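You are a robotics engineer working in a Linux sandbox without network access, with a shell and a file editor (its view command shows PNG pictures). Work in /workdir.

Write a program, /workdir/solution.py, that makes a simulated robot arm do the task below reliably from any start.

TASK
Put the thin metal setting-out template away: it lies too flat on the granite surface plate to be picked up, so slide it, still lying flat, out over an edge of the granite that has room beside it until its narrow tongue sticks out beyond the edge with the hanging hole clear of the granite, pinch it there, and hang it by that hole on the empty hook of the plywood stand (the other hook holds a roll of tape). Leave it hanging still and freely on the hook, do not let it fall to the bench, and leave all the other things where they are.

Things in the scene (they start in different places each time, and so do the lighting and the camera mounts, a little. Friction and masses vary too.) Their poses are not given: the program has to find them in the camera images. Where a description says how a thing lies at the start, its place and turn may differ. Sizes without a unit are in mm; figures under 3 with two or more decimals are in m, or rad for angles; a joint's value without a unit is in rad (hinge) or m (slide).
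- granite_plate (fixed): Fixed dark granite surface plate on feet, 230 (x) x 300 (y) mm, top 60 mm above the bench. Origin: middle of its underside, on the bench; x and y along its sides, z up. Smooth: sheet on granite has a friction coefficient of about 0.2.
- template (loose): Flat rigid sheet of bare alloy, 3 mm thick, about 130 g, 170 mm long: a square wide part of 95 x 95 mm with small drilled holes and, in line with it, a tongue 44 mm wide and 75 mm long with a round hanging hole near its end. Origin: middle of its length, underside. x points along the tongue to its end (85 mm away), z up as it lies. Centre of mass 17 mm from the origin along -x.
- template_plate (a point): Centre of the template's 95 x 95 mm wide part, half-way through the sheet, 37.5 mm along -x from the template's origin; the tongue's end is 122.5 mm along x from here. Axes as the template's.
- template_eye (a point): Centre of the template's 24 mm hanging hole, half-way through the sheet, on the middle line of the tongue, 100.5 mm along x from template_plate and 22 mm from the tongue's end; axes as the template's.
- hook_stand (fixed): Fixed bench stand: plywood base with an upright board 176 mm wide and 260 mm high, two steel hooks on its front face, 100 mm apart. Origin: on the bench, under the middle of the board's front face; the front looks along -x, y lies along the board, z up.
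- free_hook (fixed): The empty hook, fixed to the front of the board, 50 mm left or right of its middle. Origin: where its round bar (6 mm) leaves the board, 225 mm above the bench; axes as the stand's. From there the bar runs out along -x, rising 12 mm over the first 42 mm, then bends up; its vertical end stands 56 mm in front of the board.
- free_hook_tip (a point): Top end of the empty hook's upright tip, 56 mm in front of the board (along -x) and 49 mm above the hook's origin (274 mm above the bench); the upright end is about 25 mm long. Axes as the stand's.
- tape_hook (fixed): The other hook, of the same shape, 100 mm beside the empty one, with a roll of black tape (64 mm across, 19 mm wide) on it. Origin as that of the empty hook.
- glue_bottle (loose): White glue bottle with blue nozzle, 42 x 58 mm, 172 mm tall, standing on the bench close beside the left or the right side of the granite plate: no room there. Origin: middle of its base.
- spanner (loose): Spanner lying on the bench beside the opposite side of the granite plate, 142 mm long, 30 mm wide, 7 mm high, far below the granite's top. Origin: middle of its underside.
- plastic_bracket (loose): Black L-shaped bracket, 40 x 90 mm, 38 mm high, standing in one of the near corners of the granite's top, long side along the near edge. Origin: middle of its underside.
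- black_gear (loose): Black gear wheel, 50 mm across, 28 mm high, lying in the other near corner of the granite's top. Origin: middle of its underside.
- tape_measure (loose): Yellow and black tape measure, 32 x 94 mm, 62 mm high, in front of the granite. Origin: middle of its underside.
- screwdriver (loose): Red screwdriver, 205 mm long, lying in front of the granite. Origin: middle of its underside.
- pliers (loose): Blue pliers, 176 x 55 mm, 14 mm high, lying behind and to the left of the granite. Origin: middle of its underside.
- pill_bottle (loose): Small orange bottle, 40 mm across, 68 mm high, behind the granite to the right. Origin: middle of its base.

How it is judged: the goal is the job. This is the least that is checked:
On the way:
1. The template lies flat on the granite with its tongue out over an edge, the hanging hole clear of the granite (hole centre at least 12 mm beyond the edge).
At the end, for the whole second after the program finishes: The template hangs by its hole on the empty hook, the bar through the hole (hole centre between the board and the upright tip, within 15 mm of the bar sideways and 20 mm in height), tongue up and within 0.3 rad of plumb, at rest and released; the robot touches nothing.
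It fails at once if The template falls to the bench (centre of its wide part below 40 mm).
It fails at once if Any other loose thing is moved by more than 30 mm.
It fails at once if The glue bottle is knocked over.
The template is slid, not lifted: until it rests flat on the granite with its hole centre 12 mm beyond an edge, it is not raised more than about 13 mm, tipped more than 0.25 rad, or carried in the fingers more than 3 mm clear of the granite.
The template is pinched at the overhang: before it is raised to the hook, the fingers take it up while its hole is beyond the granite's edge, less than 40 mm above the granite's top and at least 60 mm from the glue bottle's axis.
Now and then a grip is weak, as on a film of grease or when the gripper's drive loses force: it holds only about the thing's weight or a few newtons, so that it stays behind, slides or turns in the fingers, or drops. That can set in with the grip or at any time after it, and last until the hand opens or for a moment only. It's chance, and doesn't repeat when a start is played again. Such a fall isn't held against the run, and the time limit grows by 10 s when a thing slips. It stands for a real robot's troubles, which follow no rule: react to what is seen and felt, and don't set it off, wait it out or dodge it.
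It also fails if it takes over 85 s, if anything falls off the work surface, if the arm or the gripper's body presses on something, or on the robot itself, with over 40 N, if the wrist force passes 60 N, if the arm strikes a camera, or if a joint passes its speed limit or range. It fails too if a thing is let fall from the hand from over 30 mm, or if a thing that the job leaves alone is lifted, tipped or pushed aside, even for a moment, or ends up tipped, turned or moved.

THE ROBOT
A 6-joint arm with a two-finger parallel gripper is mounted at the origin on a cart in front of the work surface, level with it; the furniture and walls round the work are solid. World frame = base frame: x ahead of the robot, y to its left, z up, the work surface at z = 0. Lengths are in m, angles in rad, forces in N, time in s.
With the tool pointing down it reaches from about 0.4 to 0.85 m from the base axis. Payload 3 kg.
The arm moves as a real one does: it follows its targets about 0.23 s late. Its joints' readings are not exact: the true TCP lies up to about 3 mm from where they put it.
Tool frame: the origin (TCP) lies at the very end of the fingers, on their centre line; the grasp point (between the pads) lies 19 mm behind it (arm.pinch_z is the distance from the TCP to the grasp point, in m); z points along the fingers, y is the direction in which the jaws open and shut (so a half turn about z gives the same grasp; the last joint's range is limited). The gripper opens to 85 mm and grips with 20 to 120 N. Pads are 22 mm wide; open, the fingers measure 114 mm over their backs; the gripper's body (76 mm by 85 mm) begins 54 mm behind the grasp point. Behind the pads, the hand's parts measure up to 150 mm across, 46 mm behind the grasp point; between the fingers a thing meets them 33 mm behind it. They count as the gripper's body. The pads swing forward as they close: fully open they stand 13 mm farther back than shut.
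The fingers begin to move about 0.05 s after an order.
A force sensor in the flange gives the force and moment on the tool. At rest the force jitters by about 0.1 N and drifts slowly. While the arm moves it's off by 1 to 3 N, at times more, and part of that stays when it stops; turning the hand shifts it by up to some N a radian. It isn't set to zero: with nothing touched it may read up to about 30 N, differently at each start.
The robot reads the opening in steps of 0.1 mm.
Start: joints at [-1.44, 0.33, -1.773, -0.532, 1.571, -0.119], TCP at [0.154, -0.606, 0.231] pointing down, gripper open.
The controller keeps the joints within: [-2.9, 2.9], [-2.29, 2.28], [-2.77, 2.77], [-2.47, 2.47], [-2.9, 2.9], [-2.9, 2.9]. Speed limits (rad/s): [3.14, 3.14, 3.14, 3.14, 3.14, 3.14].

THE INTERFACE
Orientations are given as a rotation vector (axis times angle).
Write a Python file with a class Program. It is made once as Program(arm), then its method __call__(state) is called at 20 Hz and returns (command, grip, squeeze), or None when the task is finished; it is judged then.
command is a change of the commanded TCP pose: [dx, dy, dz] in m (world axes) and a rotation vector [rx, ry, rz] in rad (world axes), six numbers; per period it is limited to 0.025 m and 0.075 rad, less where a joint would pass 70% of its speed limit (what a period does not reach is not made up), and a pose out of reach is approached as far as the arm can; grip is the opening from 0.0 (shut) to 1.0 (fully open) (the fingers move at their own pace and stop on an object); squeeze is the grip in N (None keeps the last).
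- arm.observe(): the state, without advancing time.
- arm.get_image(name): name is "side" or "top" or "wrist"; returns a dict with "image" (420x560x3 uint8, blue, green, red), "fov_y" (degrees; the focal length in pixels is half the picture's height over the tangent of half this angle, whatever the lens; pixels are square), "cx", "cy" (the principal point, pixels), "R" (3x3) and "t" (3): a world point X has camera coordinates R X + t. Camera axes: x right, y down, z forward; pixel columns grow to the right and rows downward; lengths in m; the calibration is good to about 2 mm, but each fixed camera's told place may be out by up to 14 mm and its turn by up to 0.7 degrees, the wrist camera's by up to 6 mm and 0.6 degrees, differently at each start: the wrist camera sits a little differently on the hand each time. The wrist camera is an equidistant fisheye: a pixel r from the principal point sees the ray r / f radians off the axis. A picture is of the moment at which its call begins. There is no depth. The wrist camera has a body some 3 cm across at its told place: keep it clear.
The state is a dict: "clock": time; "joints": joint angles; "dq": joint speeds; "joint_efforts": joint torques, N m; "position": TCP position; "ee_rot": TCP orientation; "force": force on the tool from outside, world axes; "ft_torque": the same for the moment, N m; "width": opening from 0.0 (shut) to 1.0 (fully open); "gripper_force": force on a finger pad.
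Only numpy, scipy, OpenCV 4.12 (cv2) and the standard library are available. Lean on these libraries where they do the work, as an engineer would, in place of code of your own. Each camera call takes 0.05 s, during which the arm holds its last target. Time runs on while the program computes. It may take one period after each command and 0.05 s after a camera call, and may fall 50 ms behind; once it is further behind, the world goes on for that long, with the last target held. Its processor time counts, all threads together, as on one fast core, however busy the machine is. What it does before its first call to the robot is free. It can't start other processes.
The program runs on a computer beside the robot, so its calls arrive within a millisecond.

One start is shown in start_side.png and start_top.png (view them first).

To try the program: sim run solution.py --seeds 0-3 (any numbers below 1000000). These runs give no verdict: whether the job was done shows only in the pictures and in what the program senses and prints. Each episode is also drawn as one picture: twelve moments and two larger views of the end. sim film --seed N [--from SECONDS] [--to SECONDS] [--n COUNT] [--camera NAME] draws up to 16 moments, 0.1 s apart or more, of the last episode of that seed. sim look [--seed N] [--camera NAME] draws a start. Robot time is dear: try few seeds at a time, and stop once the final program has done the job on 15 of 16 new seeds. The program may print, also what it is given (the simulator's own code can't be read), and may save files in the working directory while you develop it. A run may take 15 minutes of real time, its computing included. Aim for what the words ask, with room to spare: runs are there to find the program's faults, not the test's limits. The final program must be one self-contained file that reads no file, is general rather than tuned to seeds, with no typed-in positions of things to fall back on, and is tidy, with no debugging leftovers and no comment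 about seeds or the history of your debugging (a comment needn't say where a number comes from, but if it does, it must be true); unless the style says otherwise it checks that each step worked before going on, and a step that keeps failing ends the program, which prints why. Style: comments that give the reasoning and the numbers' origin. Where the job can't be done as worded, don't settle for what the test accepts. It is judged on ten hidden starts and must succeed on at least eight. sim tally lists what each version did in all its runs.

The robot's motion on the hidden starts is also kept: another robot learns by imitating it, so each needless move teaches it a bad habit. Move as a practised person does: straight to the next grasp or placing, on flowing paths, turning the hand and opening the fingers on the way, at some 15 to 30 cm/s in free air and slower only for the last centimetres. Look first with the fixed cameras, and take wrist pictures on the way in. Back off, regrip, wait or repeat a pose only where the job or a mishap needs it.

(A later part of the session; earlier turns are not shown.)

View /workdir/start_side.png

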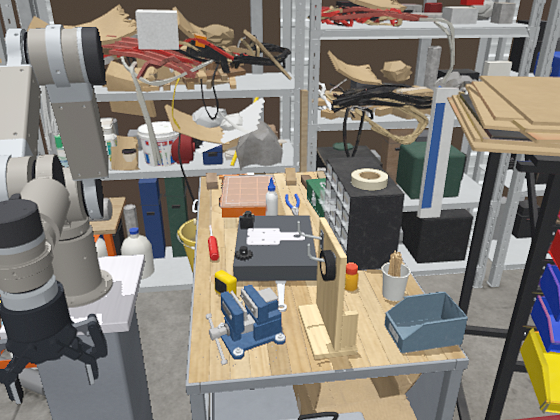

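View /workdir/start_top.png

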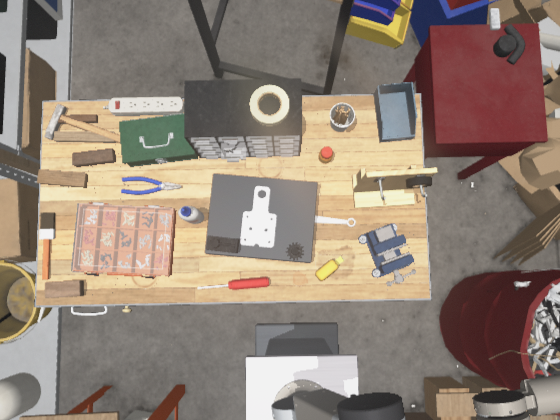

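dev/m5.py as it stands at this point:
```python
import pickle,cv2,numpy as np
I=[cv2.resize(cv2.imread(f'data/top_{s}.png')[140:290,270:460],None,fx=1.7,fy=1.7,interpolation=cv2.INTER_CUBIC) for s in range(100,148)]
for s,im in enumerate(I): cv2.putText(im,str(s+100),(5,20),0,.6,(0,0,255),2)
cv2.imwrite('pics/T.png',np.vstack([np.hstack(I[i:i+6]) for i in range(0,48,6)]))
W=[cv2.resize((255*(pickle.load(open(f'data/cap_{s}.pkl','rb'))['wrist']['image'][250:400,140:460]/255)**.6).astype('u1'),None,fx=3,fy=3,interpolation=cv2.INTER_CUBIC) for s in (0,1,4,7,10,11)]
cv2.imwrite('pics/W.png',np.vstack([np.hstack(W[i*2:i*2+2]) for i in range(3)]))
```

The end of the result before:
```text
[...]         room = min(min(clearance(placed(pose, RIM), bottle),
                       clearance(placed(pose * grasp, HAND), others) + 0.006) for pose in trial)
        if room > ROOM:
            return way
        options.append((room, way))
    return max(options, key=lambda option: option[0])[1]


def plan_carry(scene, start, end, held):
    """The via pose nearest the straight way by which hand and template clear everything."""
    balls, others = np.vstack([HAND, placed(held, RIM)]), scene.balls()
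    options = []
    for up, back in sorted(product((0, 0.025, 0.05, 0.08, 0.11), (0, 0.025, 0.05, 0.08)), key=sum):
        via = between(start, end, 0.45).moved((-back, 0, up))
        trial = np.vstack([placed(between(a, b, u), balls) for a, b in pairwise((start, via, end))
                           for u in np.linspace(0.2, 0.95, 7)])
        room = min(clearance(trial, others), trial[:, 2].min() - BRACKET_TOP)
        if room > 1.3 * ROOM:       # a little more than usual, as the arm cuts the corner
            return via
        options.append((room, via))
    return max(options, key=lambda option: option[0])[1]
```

```bash
cd /workdir && cat > dev/when.py <<'E'
import subprocess,cv2,numpy as np,sys
def two(seed,t0,t1,cam='top'):
    im=cv2.imread(subprocess.run(['sim','film','--seed',seed,'--camera',cam,'--from',str(t0),'--to',str(t1),'--n','2'],capture_output=True,text=True).stdout.split()[1]); return im[:,:600],im[:,600:]
ims=[]
for t0,t1 in ((0,0.3),(1,2.5),(3.5,4.2),(4.6,5.0),(5.4,5.8),(6.4,18)):
    a,b=two('214',t0,t1); ims+=[(t0,a),(t1,b)]
ref=ims[0][1]; out=[]
for t,a in ims:
    c=lambda a:cv2.resize(a[225:285,225:305],None,fx=5,fy=5,interpolation=cv2.INTER_NEAREST)
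    d=np.clip(cv2.absdiff(a,ref).max(2).astype(int)*6,0,255).astype('u1')
    o=np.vstack([c(np.clip(a*1.8,0,255).astype('u1')),c(cv2.merge([d]*3))]); cv2.putText(o,str(t),(5,25),0,.9,(0,255,0),2); out.append(o)
cv2.imwrite('pics/W.png',np.vstack([np.hstack(out[:6]),np.hstack(out[6:])]))
E
python3 dev/when.py
```

View /workdir/pics/W.png

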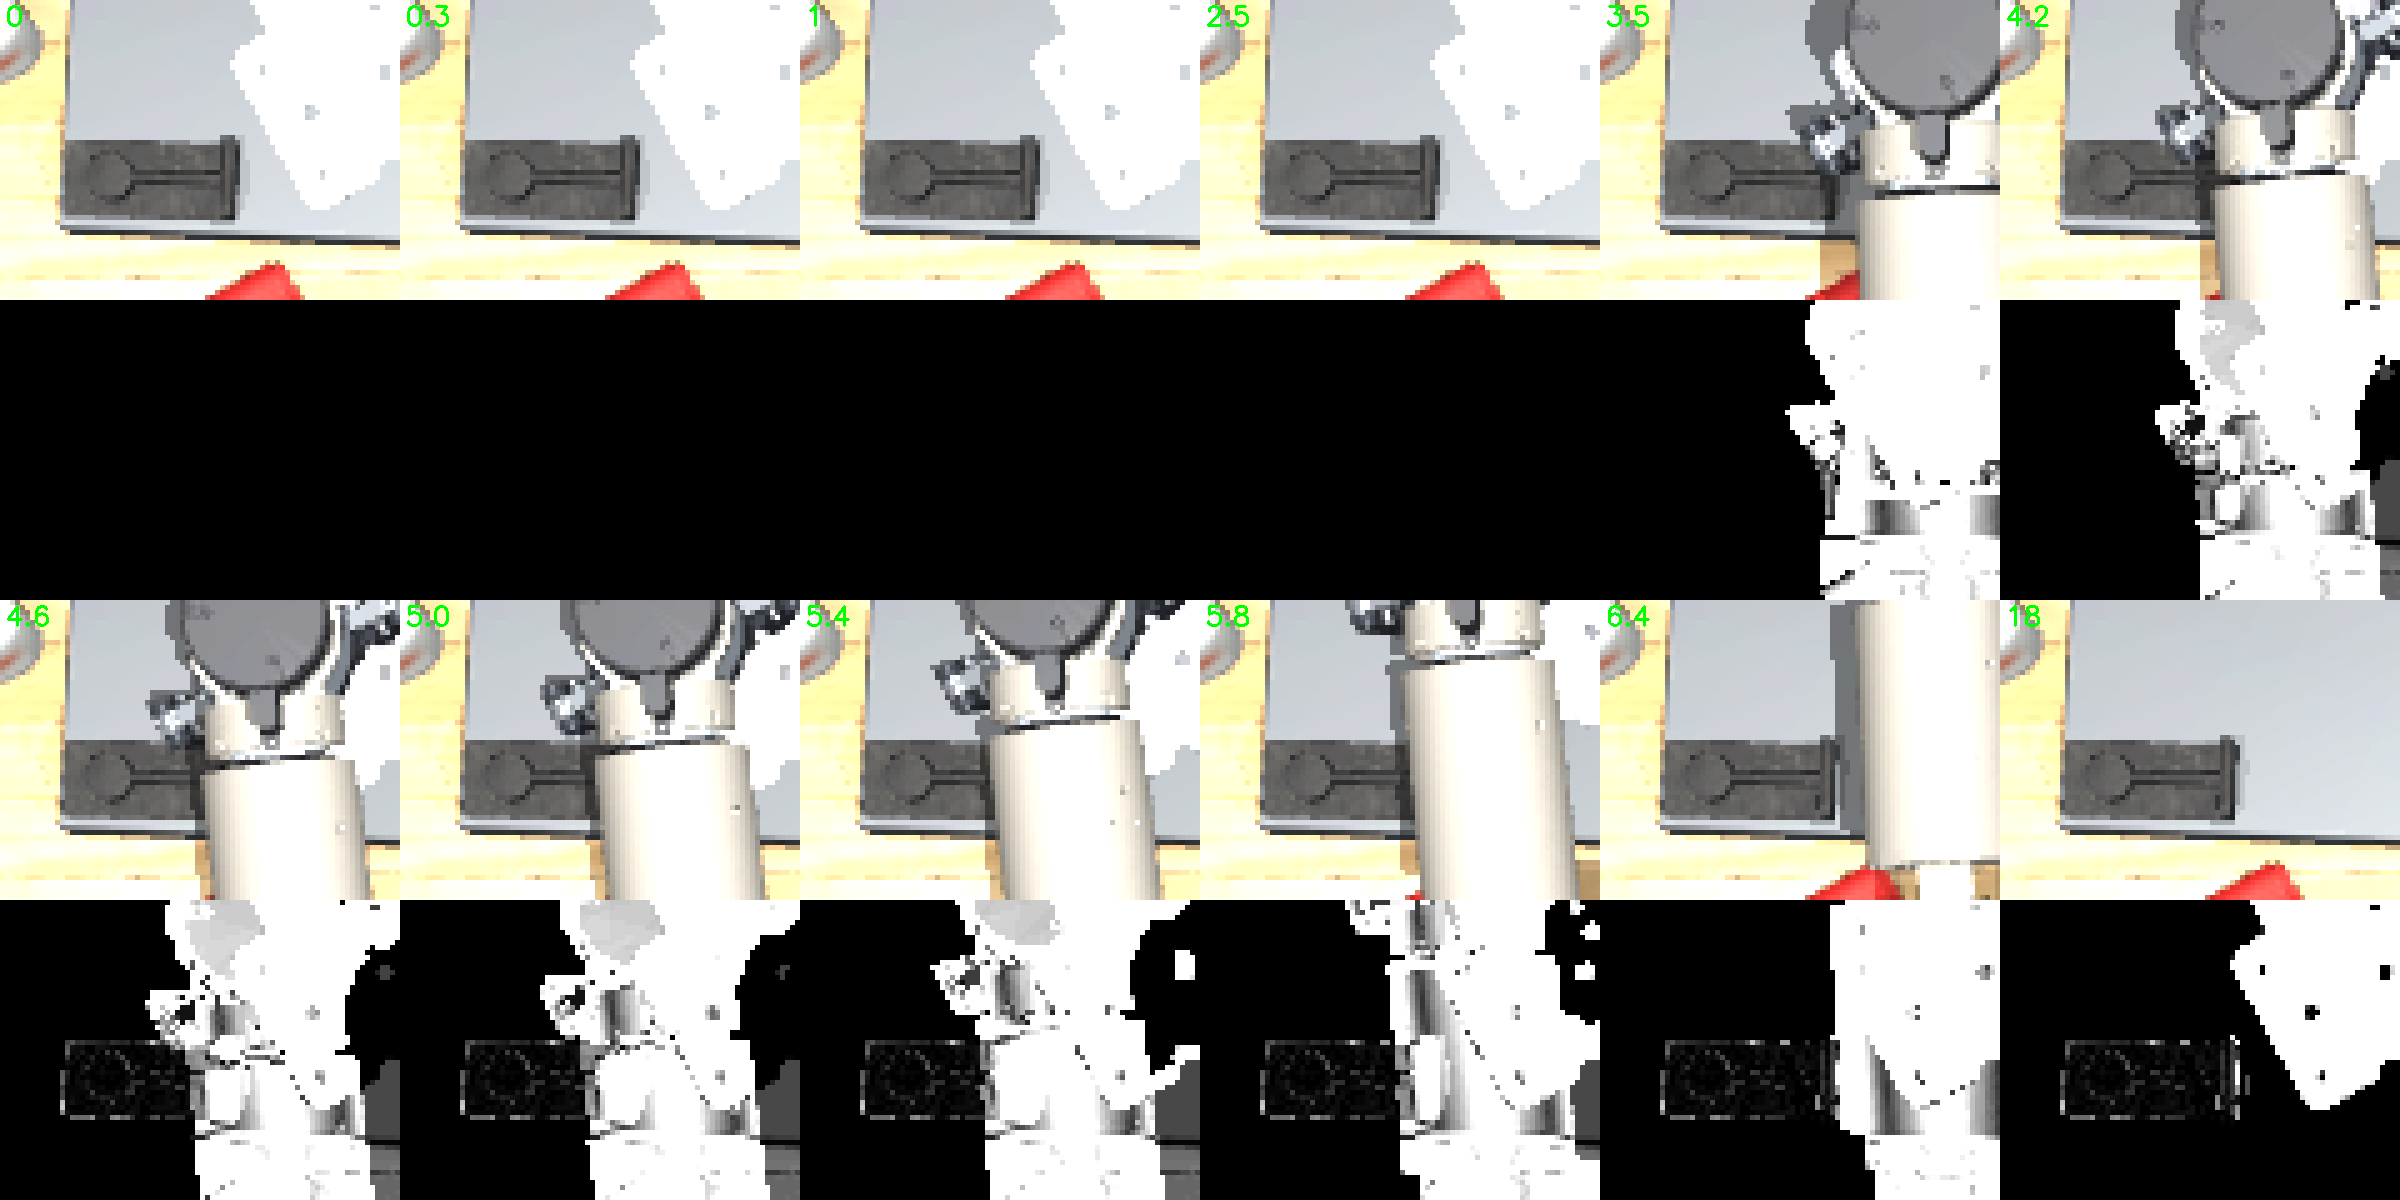

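```bash
cd /workdir && ls dev | head -80; ls | head -40; grep -n "plan_landing" -B22 -A22 dev/p3_prog.py | head -120; grep -l plan_landing dev/*.py
```

```text
ba.py
cam.py
cap.py
dyn.py
dyn2.py
explore.py
go.sh
ik.py
inj.py
inj.tmpl
kin.py
logged.py
m.py
m2.py
m3.py
m4.py
m5.py
m6.py
ortho.py
p0_head.py
p1_vision.py
p2_plan.py
p3_prog.py
p9_log.py
show.py
t1.py
t10.py
t11.py
t12.py
t13.py
t14.py
t15.py
t16.py
t2.py
t3.py
t4.py
t5.py
t6.py
t7.py
t8.py
t9.py
trace.py
verify.py
vision.py
when.py
data
dev
dev_bak1
pics
solution.py
start_side.png
start_top.png
326-
327-    # ---- Sliding ----
328-
329-    def fly_in(self):
330-        """Straight to above the template, correcting the top camera's view on the way down."""
331-        move = self.move
332-        move.gap = PRESS_GAP + 2 * PRESS_ROOM
333-        above = (self.template * press_pose(self.bend, PRESS_ROOM)).moved(0.14 * Z)
334-        back = move.hand.p - above.p
335-        yield from move.go(above.moved(0.08 * back / np.linalg.norm(back)), FREE_AIR)
336-        yield from move.go(above * Pose((-0.01, 0, 0.04)), 0.22)
337-        yield from self.persist(self.refine_survey)
338-
339-    def land(self):
340-        """Glide down on to the sheet until the fingertip bears on it; returns the hold on it.
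341-
342-        The shallow forward slope has the joints already running the way the slide goes,
343-        and the arm's lag leaves the target about 2 mm low, which makes the pressing force.
344-        """
345-        move = self.move
346-        move.gap = PRESS_GAP + 2 * PRESS_ROOM
347-        landing = press_pose(self.bend, PRESS_ROOM)
348:        ahead, start = plan_landing(self.scene.granite.inv() * self.template, self.bend)
349-
350-        def glide(height):
351-            return self.template * landing.moved((ahead - GLIDE * height, 0, height))
352-
353-        yield from move.go(glide(start).moved(0.02 * Z), 0.18)
354-        if not self.see_lying(0.007, 0.05, 0.003):
355-            raise Mishap("the template is not where it was seen")
356-        yield from move.go(glide(start), 0.10)
357-        yield from move.go(glide(0.0035), 0.04)
358-        move.tare()
359-        if not (yield from move.go(glide(-0.006), 0.02, until=lambda: move.felt()[2] > 3)):
360-            raise Mishap("the fingers did not meet the template where it was seen")
361-        self.template.p[2] = move.hand.p[2] - landing.p[2]
362-        return press_pose(self.bend).moved((self.template.inv()(move.hand.p) - landing.p) * X)
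363-
364-    def slide(self):
365-        """Drag the sheet round to its site at the edge, and lift off."""
366-        move, granite = self.move, self.scene.granite
367-        grasp = yield from self.land()
368-        level, depth = self.template.p[2], move.aim.p[2]
369-        move.start_pressing()
370-        move.gap = PRESS_GAP        # brings the steering finger against the edge
dev/logged.py
dev/p2_plan.py
dev/p3_prog.py
dev/t13.py
```

```bash
cd /workdir && cat dev/t13.py; ls data | head -20; ls data | wc -l; grep -n "self.bend *=" -B8 -A3 solution.py; grep -n "def find_template" -A12 solution.py; cat dev/cam.py | head -40
```

```text
exec(open('dev/t3.py').read().split("if __name__")[0])
I=[]
home=Pose((.154,-.606,.231),hand_at(np.array([-1.44, 0.33, -1.773, -0.532, 1.571, -0.119])).R)
for s in range(300,360):
    v=View(dict(caps[0],R=Rm,t=-Rm@em,image=cv2.imread(f'data/top_{s}.png'))); im=v.image.copy()
    def dots(P,c):
        for u in v.pixels(P): cv2.circle(im,tuple(np.rint(u).astype(int)),0,c)
    try:
        sc=Scene(v); G=sc.granite; T=need(find_template(v,G),'template'); site,lean=plan_pinch(sc); held=pinch_pose(lean).inv(); way=plan_hanging(sc,held)
        b=np.sign(site.yaw-(G.inv()*T).yaw); above=(T*press_pose(b,.003)).moved(.14*Z); back=home.p-above.p; P=[home,above.moved(.08*back/np.linalg.norm(back)),above*Pose((-.01,0,.04))]
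        fly=min(clearance(placed(between(a,c,u),HAND),sc.balls()) for a,c in pairwise(P) for u in np.linspace(0,1,30))
        tr=[sc.stand*between(a,c,u) for a,c in pairwise(way) for u in (.3,.6,1)]; q,link=posture(tr[-1]*held.inv())
        print(s,'side %2d lean %.2f room %3.0f fly %3.0f off %2.0f bottle %3.0f hand %3.0f vice %3.0f q4 %.2f nv %d'%(b,lean,1000*pinch_room(sc,G*site,lean),1000*fly,90-np.degrees(np.arcsin(way[-1].R[2,0]-1e-9)),1000*min(clearance(placed(p,RIM),sc.bottle_balls()) for p in tr),1000*min(clearance(placed(p*held.inv(),HAND),np.vstack([sc.stand_balls(),sc.bottle_balls()])) for p in tr),1000*clearance(link,sc.vice_balls()),q[3],len(sc.vice)),plan_landing(G.inv()*T,b)[0])
        dots(sc.vice,(0,0,255)); dots(T(RIM[:,:3]),(0,0,255)); dots(sc.stand(hook_balls(sc.free_y)[:,:3]),(0,255,0)); dots(sc.bottle_balls()[-2:,:3],(0,255,255)); dots(G(granite_outline(G.inv()(v.eye)).points),(0,255,0))
    except Failure as e: print(s,'FAIL',e)
    im=im[150:310,170:450].copy(); cv2.putText(im,str(s),(2,14),0,.5,(0,255,0),1); I.append(im)
cv2.imwrite('pics/T.png',np.vstack([np.hstack(I[i:i+6]) for i in range(0,60,6)]))
cap_0.pkl
cap_1.pkl
cap_10.pkl
cap_11.pkl
cap_2.pkl
cap_3.pkl
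cap_4.pkl
cap_5.pkl
cap_6.pkl
cap_7.pkl
cap_8.pkl
cap_9.pkl
explore.pkl
log_0.pkl
log_1.pkl
log_121.pkl
log_131.pkl
log_134.pkl
log_138.pkl
log_2.pkl
137
914-class Program:
915-    def __init__(self, arm):
916-        self.arm = arm
917-        self.move = Mover(arm)
918-        # What is known: the fixed things, and the template as it lies or is held in the hand.
919-        self.scene = self.template = self.held = None
920-        self.unseen = 0
921-        # What is planned: the slide, the pinch, the hand's route and the way down the hook.
922:        self.site = self.bend = self.slide_way = self.lean = self.pinch_place = self.way = None
923-        self.route = []
924-        self.steps = self.job()
925-
--
991-        self.template = self.scene.correct(granite) * self.template
992-        if not self.see_lying(0.008, 0.06, 0.003):
993-            raise Failure("the wrist camera does not find the template")
994-        self.site, self.lean = plan_pinch(self.scene)
995-
996-    def prepare_slide(self):
997-        to_granite = self.scene.granite.inv()
998-        start = to_granite * self.template
999:        self.bend = 1 if self.site.yaw > start.yaw else -1
1000-        self.slide_way = plan_slide(start, self.slide_end(), placed(to_granite, self.scene.pills))
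1001-
1002-    def slide_end(self):
358:def find_template(view, granite):
359-    """The template lying flat on the granite, by matching its shape at every turn."""
360-    step, radius = 0.004, 35
361-    plan, places = view.plan(granite.moved((GRANITE_TOP + SHEET / 2) * Z),
362-                             *(GRANITE_HALF + radius * step), step)
363-    metal = plan.min(axis=2)
364-    u, v = (np.indices((2 * radius + 1,) * 2) - radius) * step
365-    best = []
366-    for yaw in np.arange(0, 2 * np.pi, 0.2):
367-        x, y = u * np.cos(yaw) + v * np.sin(yaw), np.abs(v * np.cos(yaw) - u * np.sin(yaw))
368-        outside = np.minimum(np.maximum(np.abs(x), y) - WIDE_HALF,
369-                             np.maximum(np.maximum(-x, x - TONGUE_END), y - TONGUE_HALF))
370-        inner, rim = (outside < 0) & (outside > -0.016), (outside > 0) & (outside < 0.012)
import numpy as np,cv2
def proj(c,X,fish=None):
    fish=c.get('name')=='wrist' if fish is None else fish
    P=np.asarray(X,float)@c['R'].T+c['t']; f=210/np.tan(np.radians(c['fov_y'])/2)
    if fish:
        r=np.hypot(P[...,0],P[...,1]); k=f*np.arctan2(r,P[...,2])/r
    else: k=f/P[...,2]
    return P[...,:2]*k[...,None]+[c['cx'],c['cy']]
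def plane(c,o,a,b,w,h,res,fish=None):
    I,J=np.meshgrid(np.arange(h),np.arange(w),indexing='ij')
    X=np.array(o)+I[...,None]*res*np.array(a)+J[...,None]*res*np.array(b)
    u=proj(c,X,fish).astype('f4'); return cv2.remap(c['image'],u[...,0],u[...,1],cv2.INTER_CUBIC)
```

```bash
cd /workdir && head -12 dev/t3.py; ls data | grep -c top_; ls data | grep top_ | tr '\n' ' '; sim look --seed 214 --camera top; python3 -c "
import cv2,glob
print(cv2.imread('data/top_300.png').shape)
for f in sorted(glob.glob('pics/look*'))[-3:]: print(f,cv2.imread(f).shape)"
```

```text
import pickle,time,ik
exec("".join(open('dev/'+f).read() for f in ('p0_head.py','p1_vision.py','p2_plan.py')))
np.set_printoptions(precision=2,suppress=True,linewidth=200)
def sheet_dist(P):
    x,y,z=P.T; y=abs(y)
    d=np.minimum(np.maximum(np.maximum(abs(x),y)-WIDE_HALF,0),np.maximum(np.maximum(np.maximum(-x,x-TONGUE_END),y-TONGUE_HALF),0))
    d=np.maximum(d,EYE_RADIUS-np.hypot(x-EYE,y)); return np.hypot(d,np.maximum(abs(z)-SHEET/2,0))
caps=[pickle.load(open(f'data/cap_{s}.pkl','rb'))['top'] for s in range(12)]
Rm=Rotation.from_matrix([c['R'] for c in caps]).mean().as_matrix(); em=np.mean([-c['R'].T@c['t'] for c in caps],0)
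shots=[(s,caps[s]) for s in range(12)]+[(s,dict(caps[0],R=Rm,t=-Rm@em,image=cv2.imread(f'data/top_{s}.png'))) for s in range(100,148)]
if __name__=='__main__':
  I=[]
108
top_100.png top_101.png top_102.png top_103.png top_104.png top_105.png top_106.png top_107.png top_108.png top_109.png top_110.png top_111.png top_112.png top_113.png top_114.png top_115.png top_116.png top_117.png top_118.png top_119.png top_120.png top_121.png top_122.png top_123.png top_124.png top_125.png top_126.png top_127.png top_128.png top_129.png top_130.png top_131.png top_132.png top_133.png top_134.png top_135.png top_136.png top_137.png top_138.png top_139.png top_140.png top_141.png top_142.png top_143.png top_144.png top_145.png top_146.png top_147.png top_300.png top_301.png top_302.png top_303.png top_304.png top_305.png top_306.png top_307.png top_308.png top_309.png top_310.png top_311.png top_312.png top_313.png top_314.png top_315.png top_316.png top_317.png top_318.png top_319.png top_320.png top_321.png top_322.png top_323.png top_324.png top_325.png top_326.png top_327.png top_328.png top_329.png top_330.png top_331.png top_332.png top_333.png top_334.png top_335.png top_336.png top_337.png top_338.png top_339.png top_340.png top_341.png top_342.png top_343.png top_344.png top_345.png top_346.png top_347.png top_348.png top_349.png top_350.png top_351.png top_352.png top_353.png top_354.png top_355.png top_356.png top_357.png top_358.png top_359.png picture: /workdir/pics/look_119.png
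(420, 560, 3)
pics/look_118.png (420, 560, 3)
pics/look_119.png (420, 560, 3)
pics/look_54.png (420, 560, 3)
```

```bash
cd /workdir && cp pics/look_119.png data/top_214.png && cat > dev/t17.py <<'E'
exec(open('dev/t3.py').read().split("if __name__")[0])
shots+=[(s,dict(caps[0],R=Rm,t=-Rm@em,image=cv2.imread(f'data/top_{s}.png'))) for s in [*range(300,360),214]]
rows=[]
for s,c in shots:
    v=View(c); sc=Scene(v); G=sc.granite; T=find_template(v,G); site,_=plan_pinch(sc); st=G.inv()*T
    b=1 if site.yaw>st.yaw else -1; ahead,h=plan_landing(st,b)
    heel=st(np.array([(PRESS_AT+ahead-GLIDE*h-PAD_HALF,-b*(WIDE_HALF+PRESS_ROOM+o),0) for o in (0,FINGER_THICKNESS,FINGER_THICKNESS+.012)]))
    g=corner_gap(*heel.T[:2]); im=v.image.copy()
    u=v.pixels(G(np.c_[heel[:,:2],np.full(3,GRANITE_TOP+.036)])); 
    im=cv2.resize(np.clip(im*1.4,0,255).astype('u1'),None,fx=4,fy=4,interpolation=cv2.INTER_CUBIC)
    for p in u: cv2.circle(im,tuple(np.rint(p*4+1.5).astype(int)),2,(0,0,255),-1)
    cx,cy=np.rint(u[1]*4).astype(int); im=im[cy-120:cy+120,cx-150:cx+150].copy()
    cv2.putText(im,'%d %.0f'%(s,g.min()*1000),(4,22),0,.8,(0,160,0),2); rows.append((g.min(),s,im))
rows.sort(key=lambda r:r[0]); print([(s,round(g*1000)) for g,s,_ in rows[:30]],len(rows))
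cv2.imwrite('pics/T.png',np.vstack([np.hstack([r[2] for r in rows[i:i+6]]) for i in (0,6,12)]))
E
PYTHONPATH=dev python3 dev/t17.py
```

View /workdir/pics/T.png

```text
Traceback (most recent call last):
  File "/workdir/dev/t17.py", line 1, in <module>
    exec(open('dev/t3.py').read().split("if __name__")[0])
    ~~~~^^^^^^^^^^^^^^^^^^^^^^^^^^^^^^^^^^^^^^^^^^^^^^^^^^
  File "<string>", line 2, in <module>
  File "<string>", line 13, in <module>
ModuleNotFoundError: No module named 'cv2'
```

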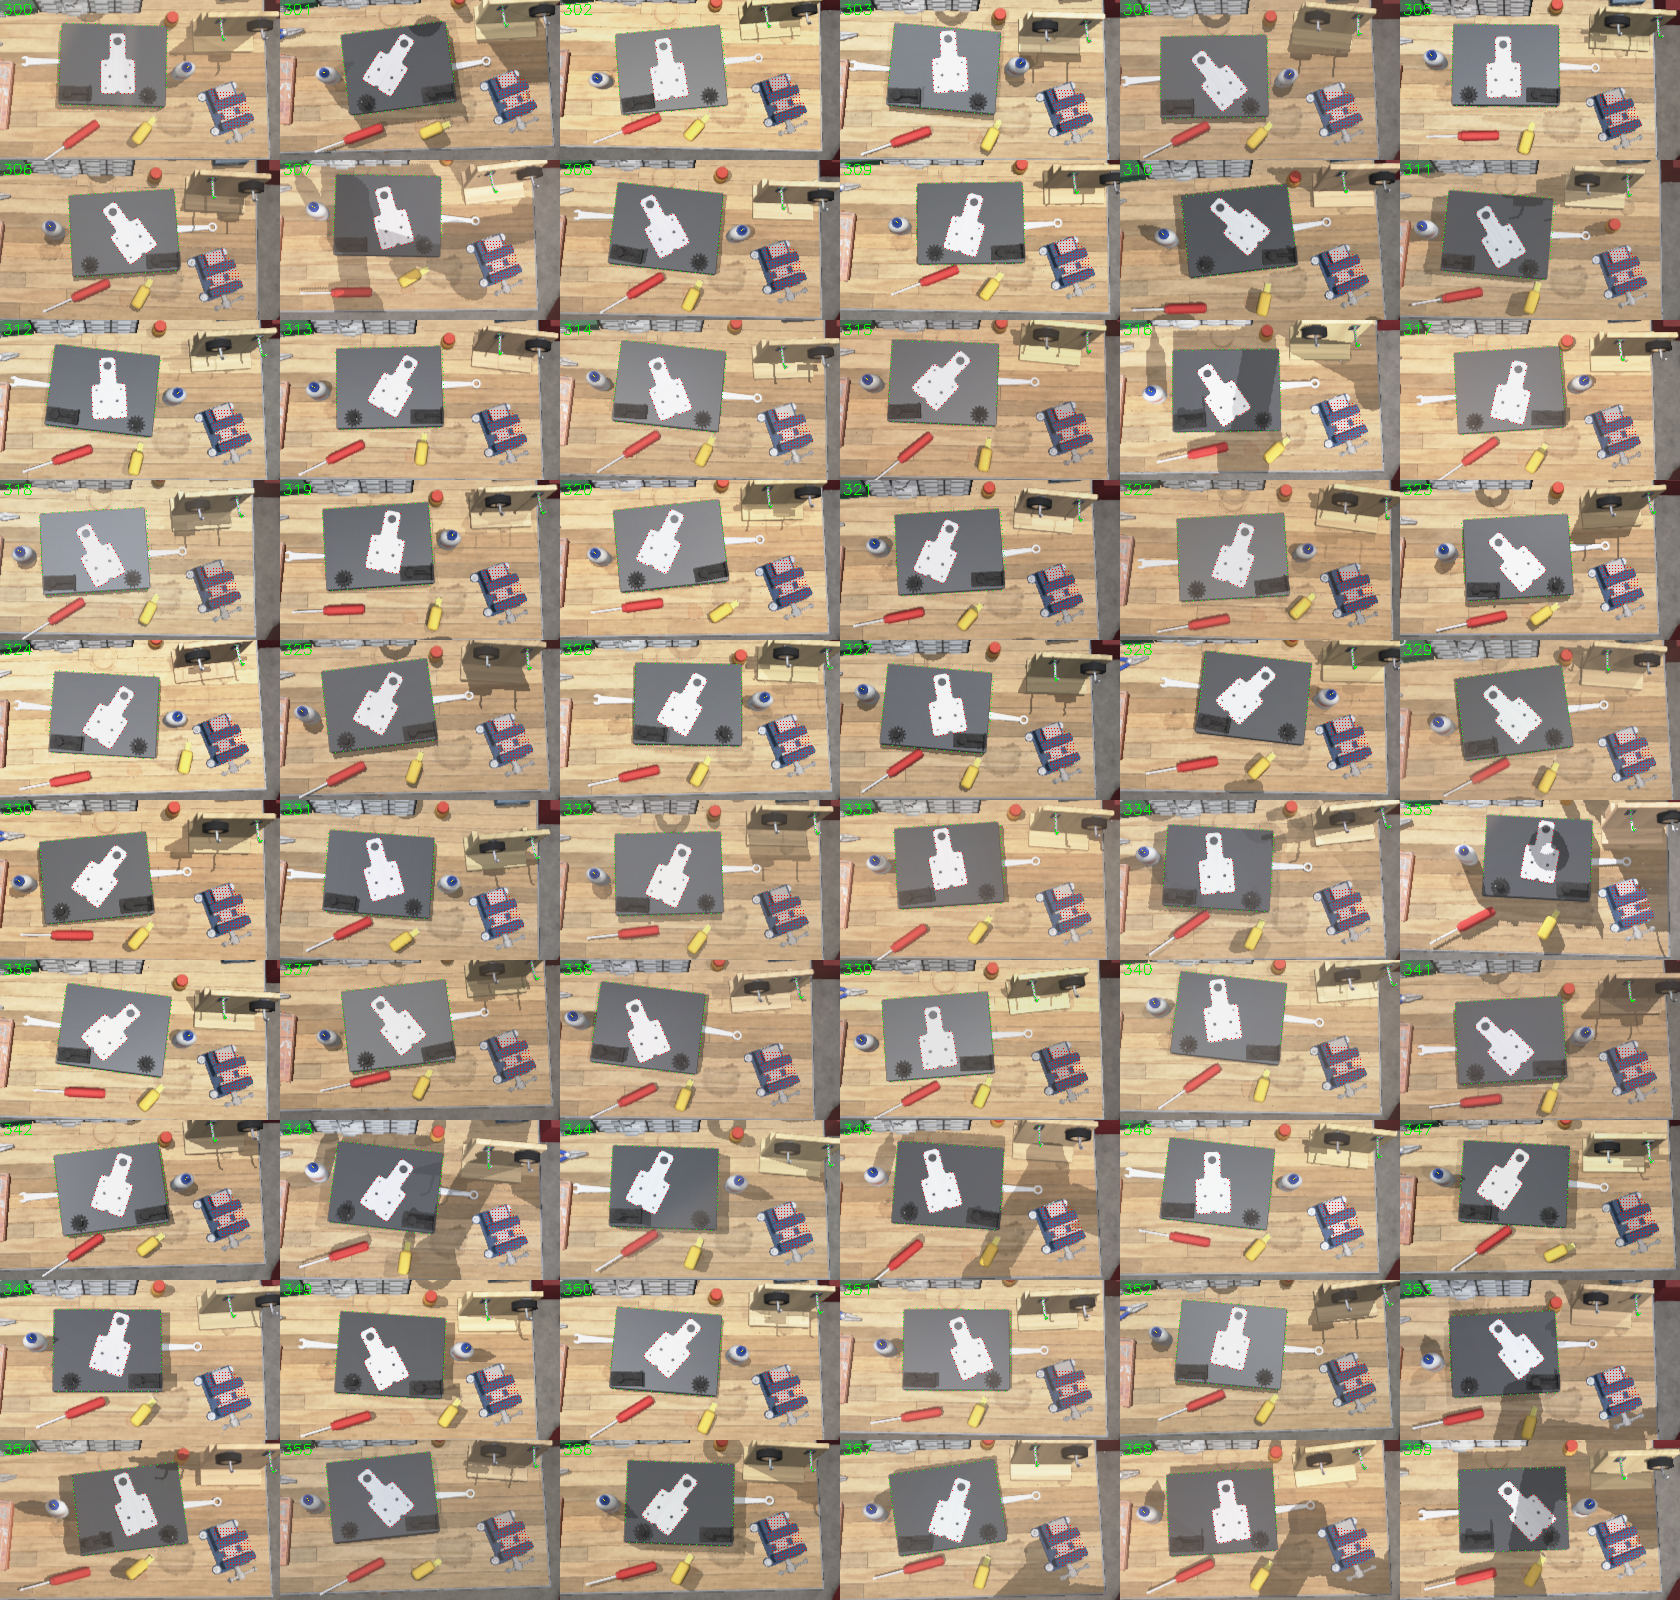

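```bash
cd /workdir && python3 dev/t17.py
```

View /workdir/pics/T.png

```text
[(324, -14), (214, -14), (125, -11), (314, -10), (317, -7), (9, -6), (101, -5), (316, -1), (143, -1), (350, 0), (307, 0), (338, 0), (322, 1), (134, 1), (8, 1), (342, 1), (107, 2), (358, 2), (354, 3), (131, 3), (104, 4), (136, 4), (103, 5), (319, 5), (106, 6), (128, 6), (112, 6), (120, 6), (345, 6), (337, 6)] 121
```

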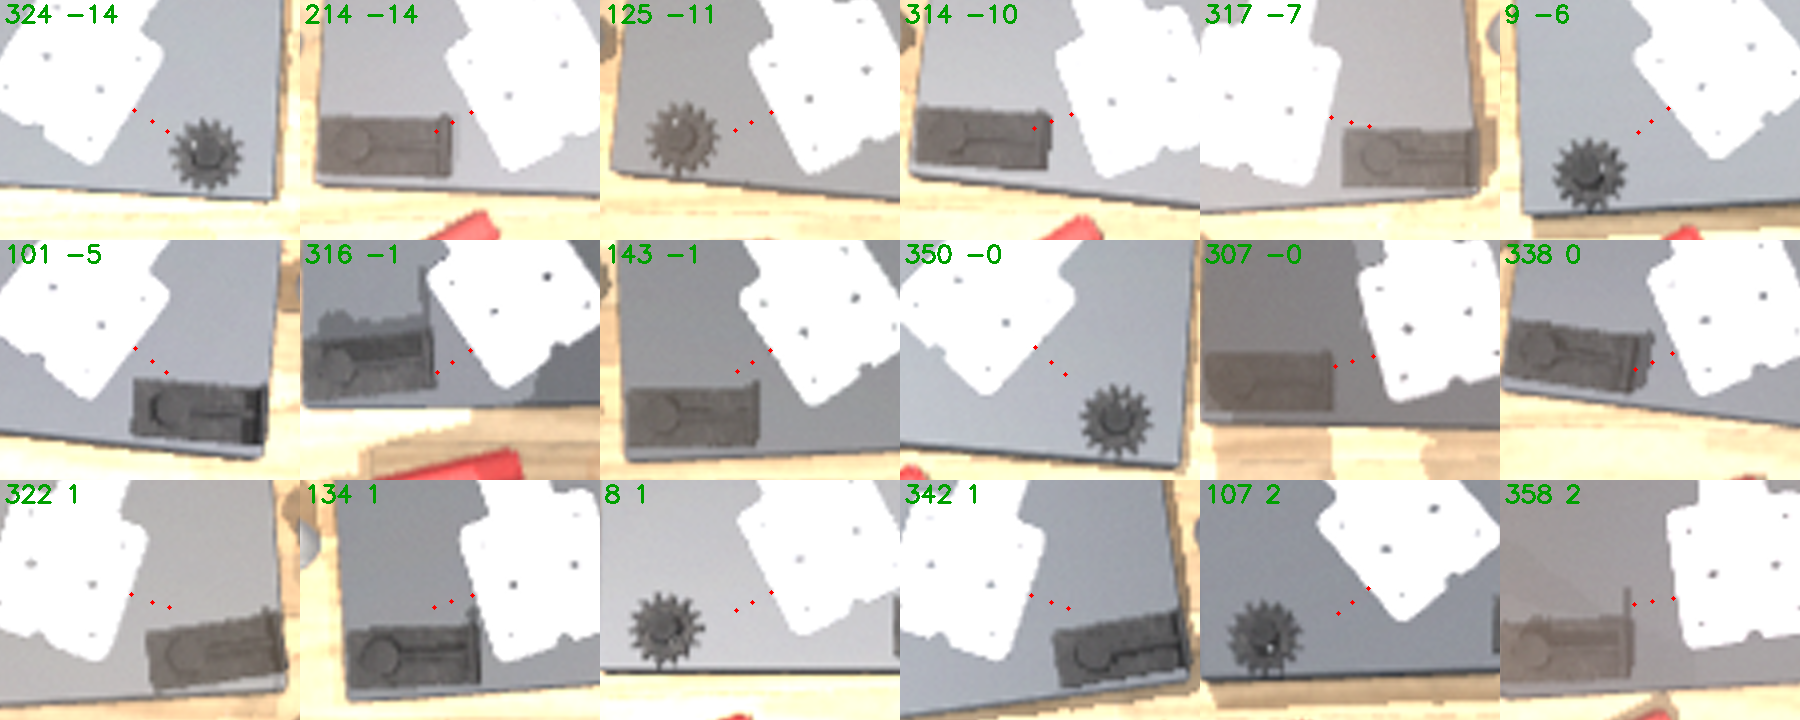

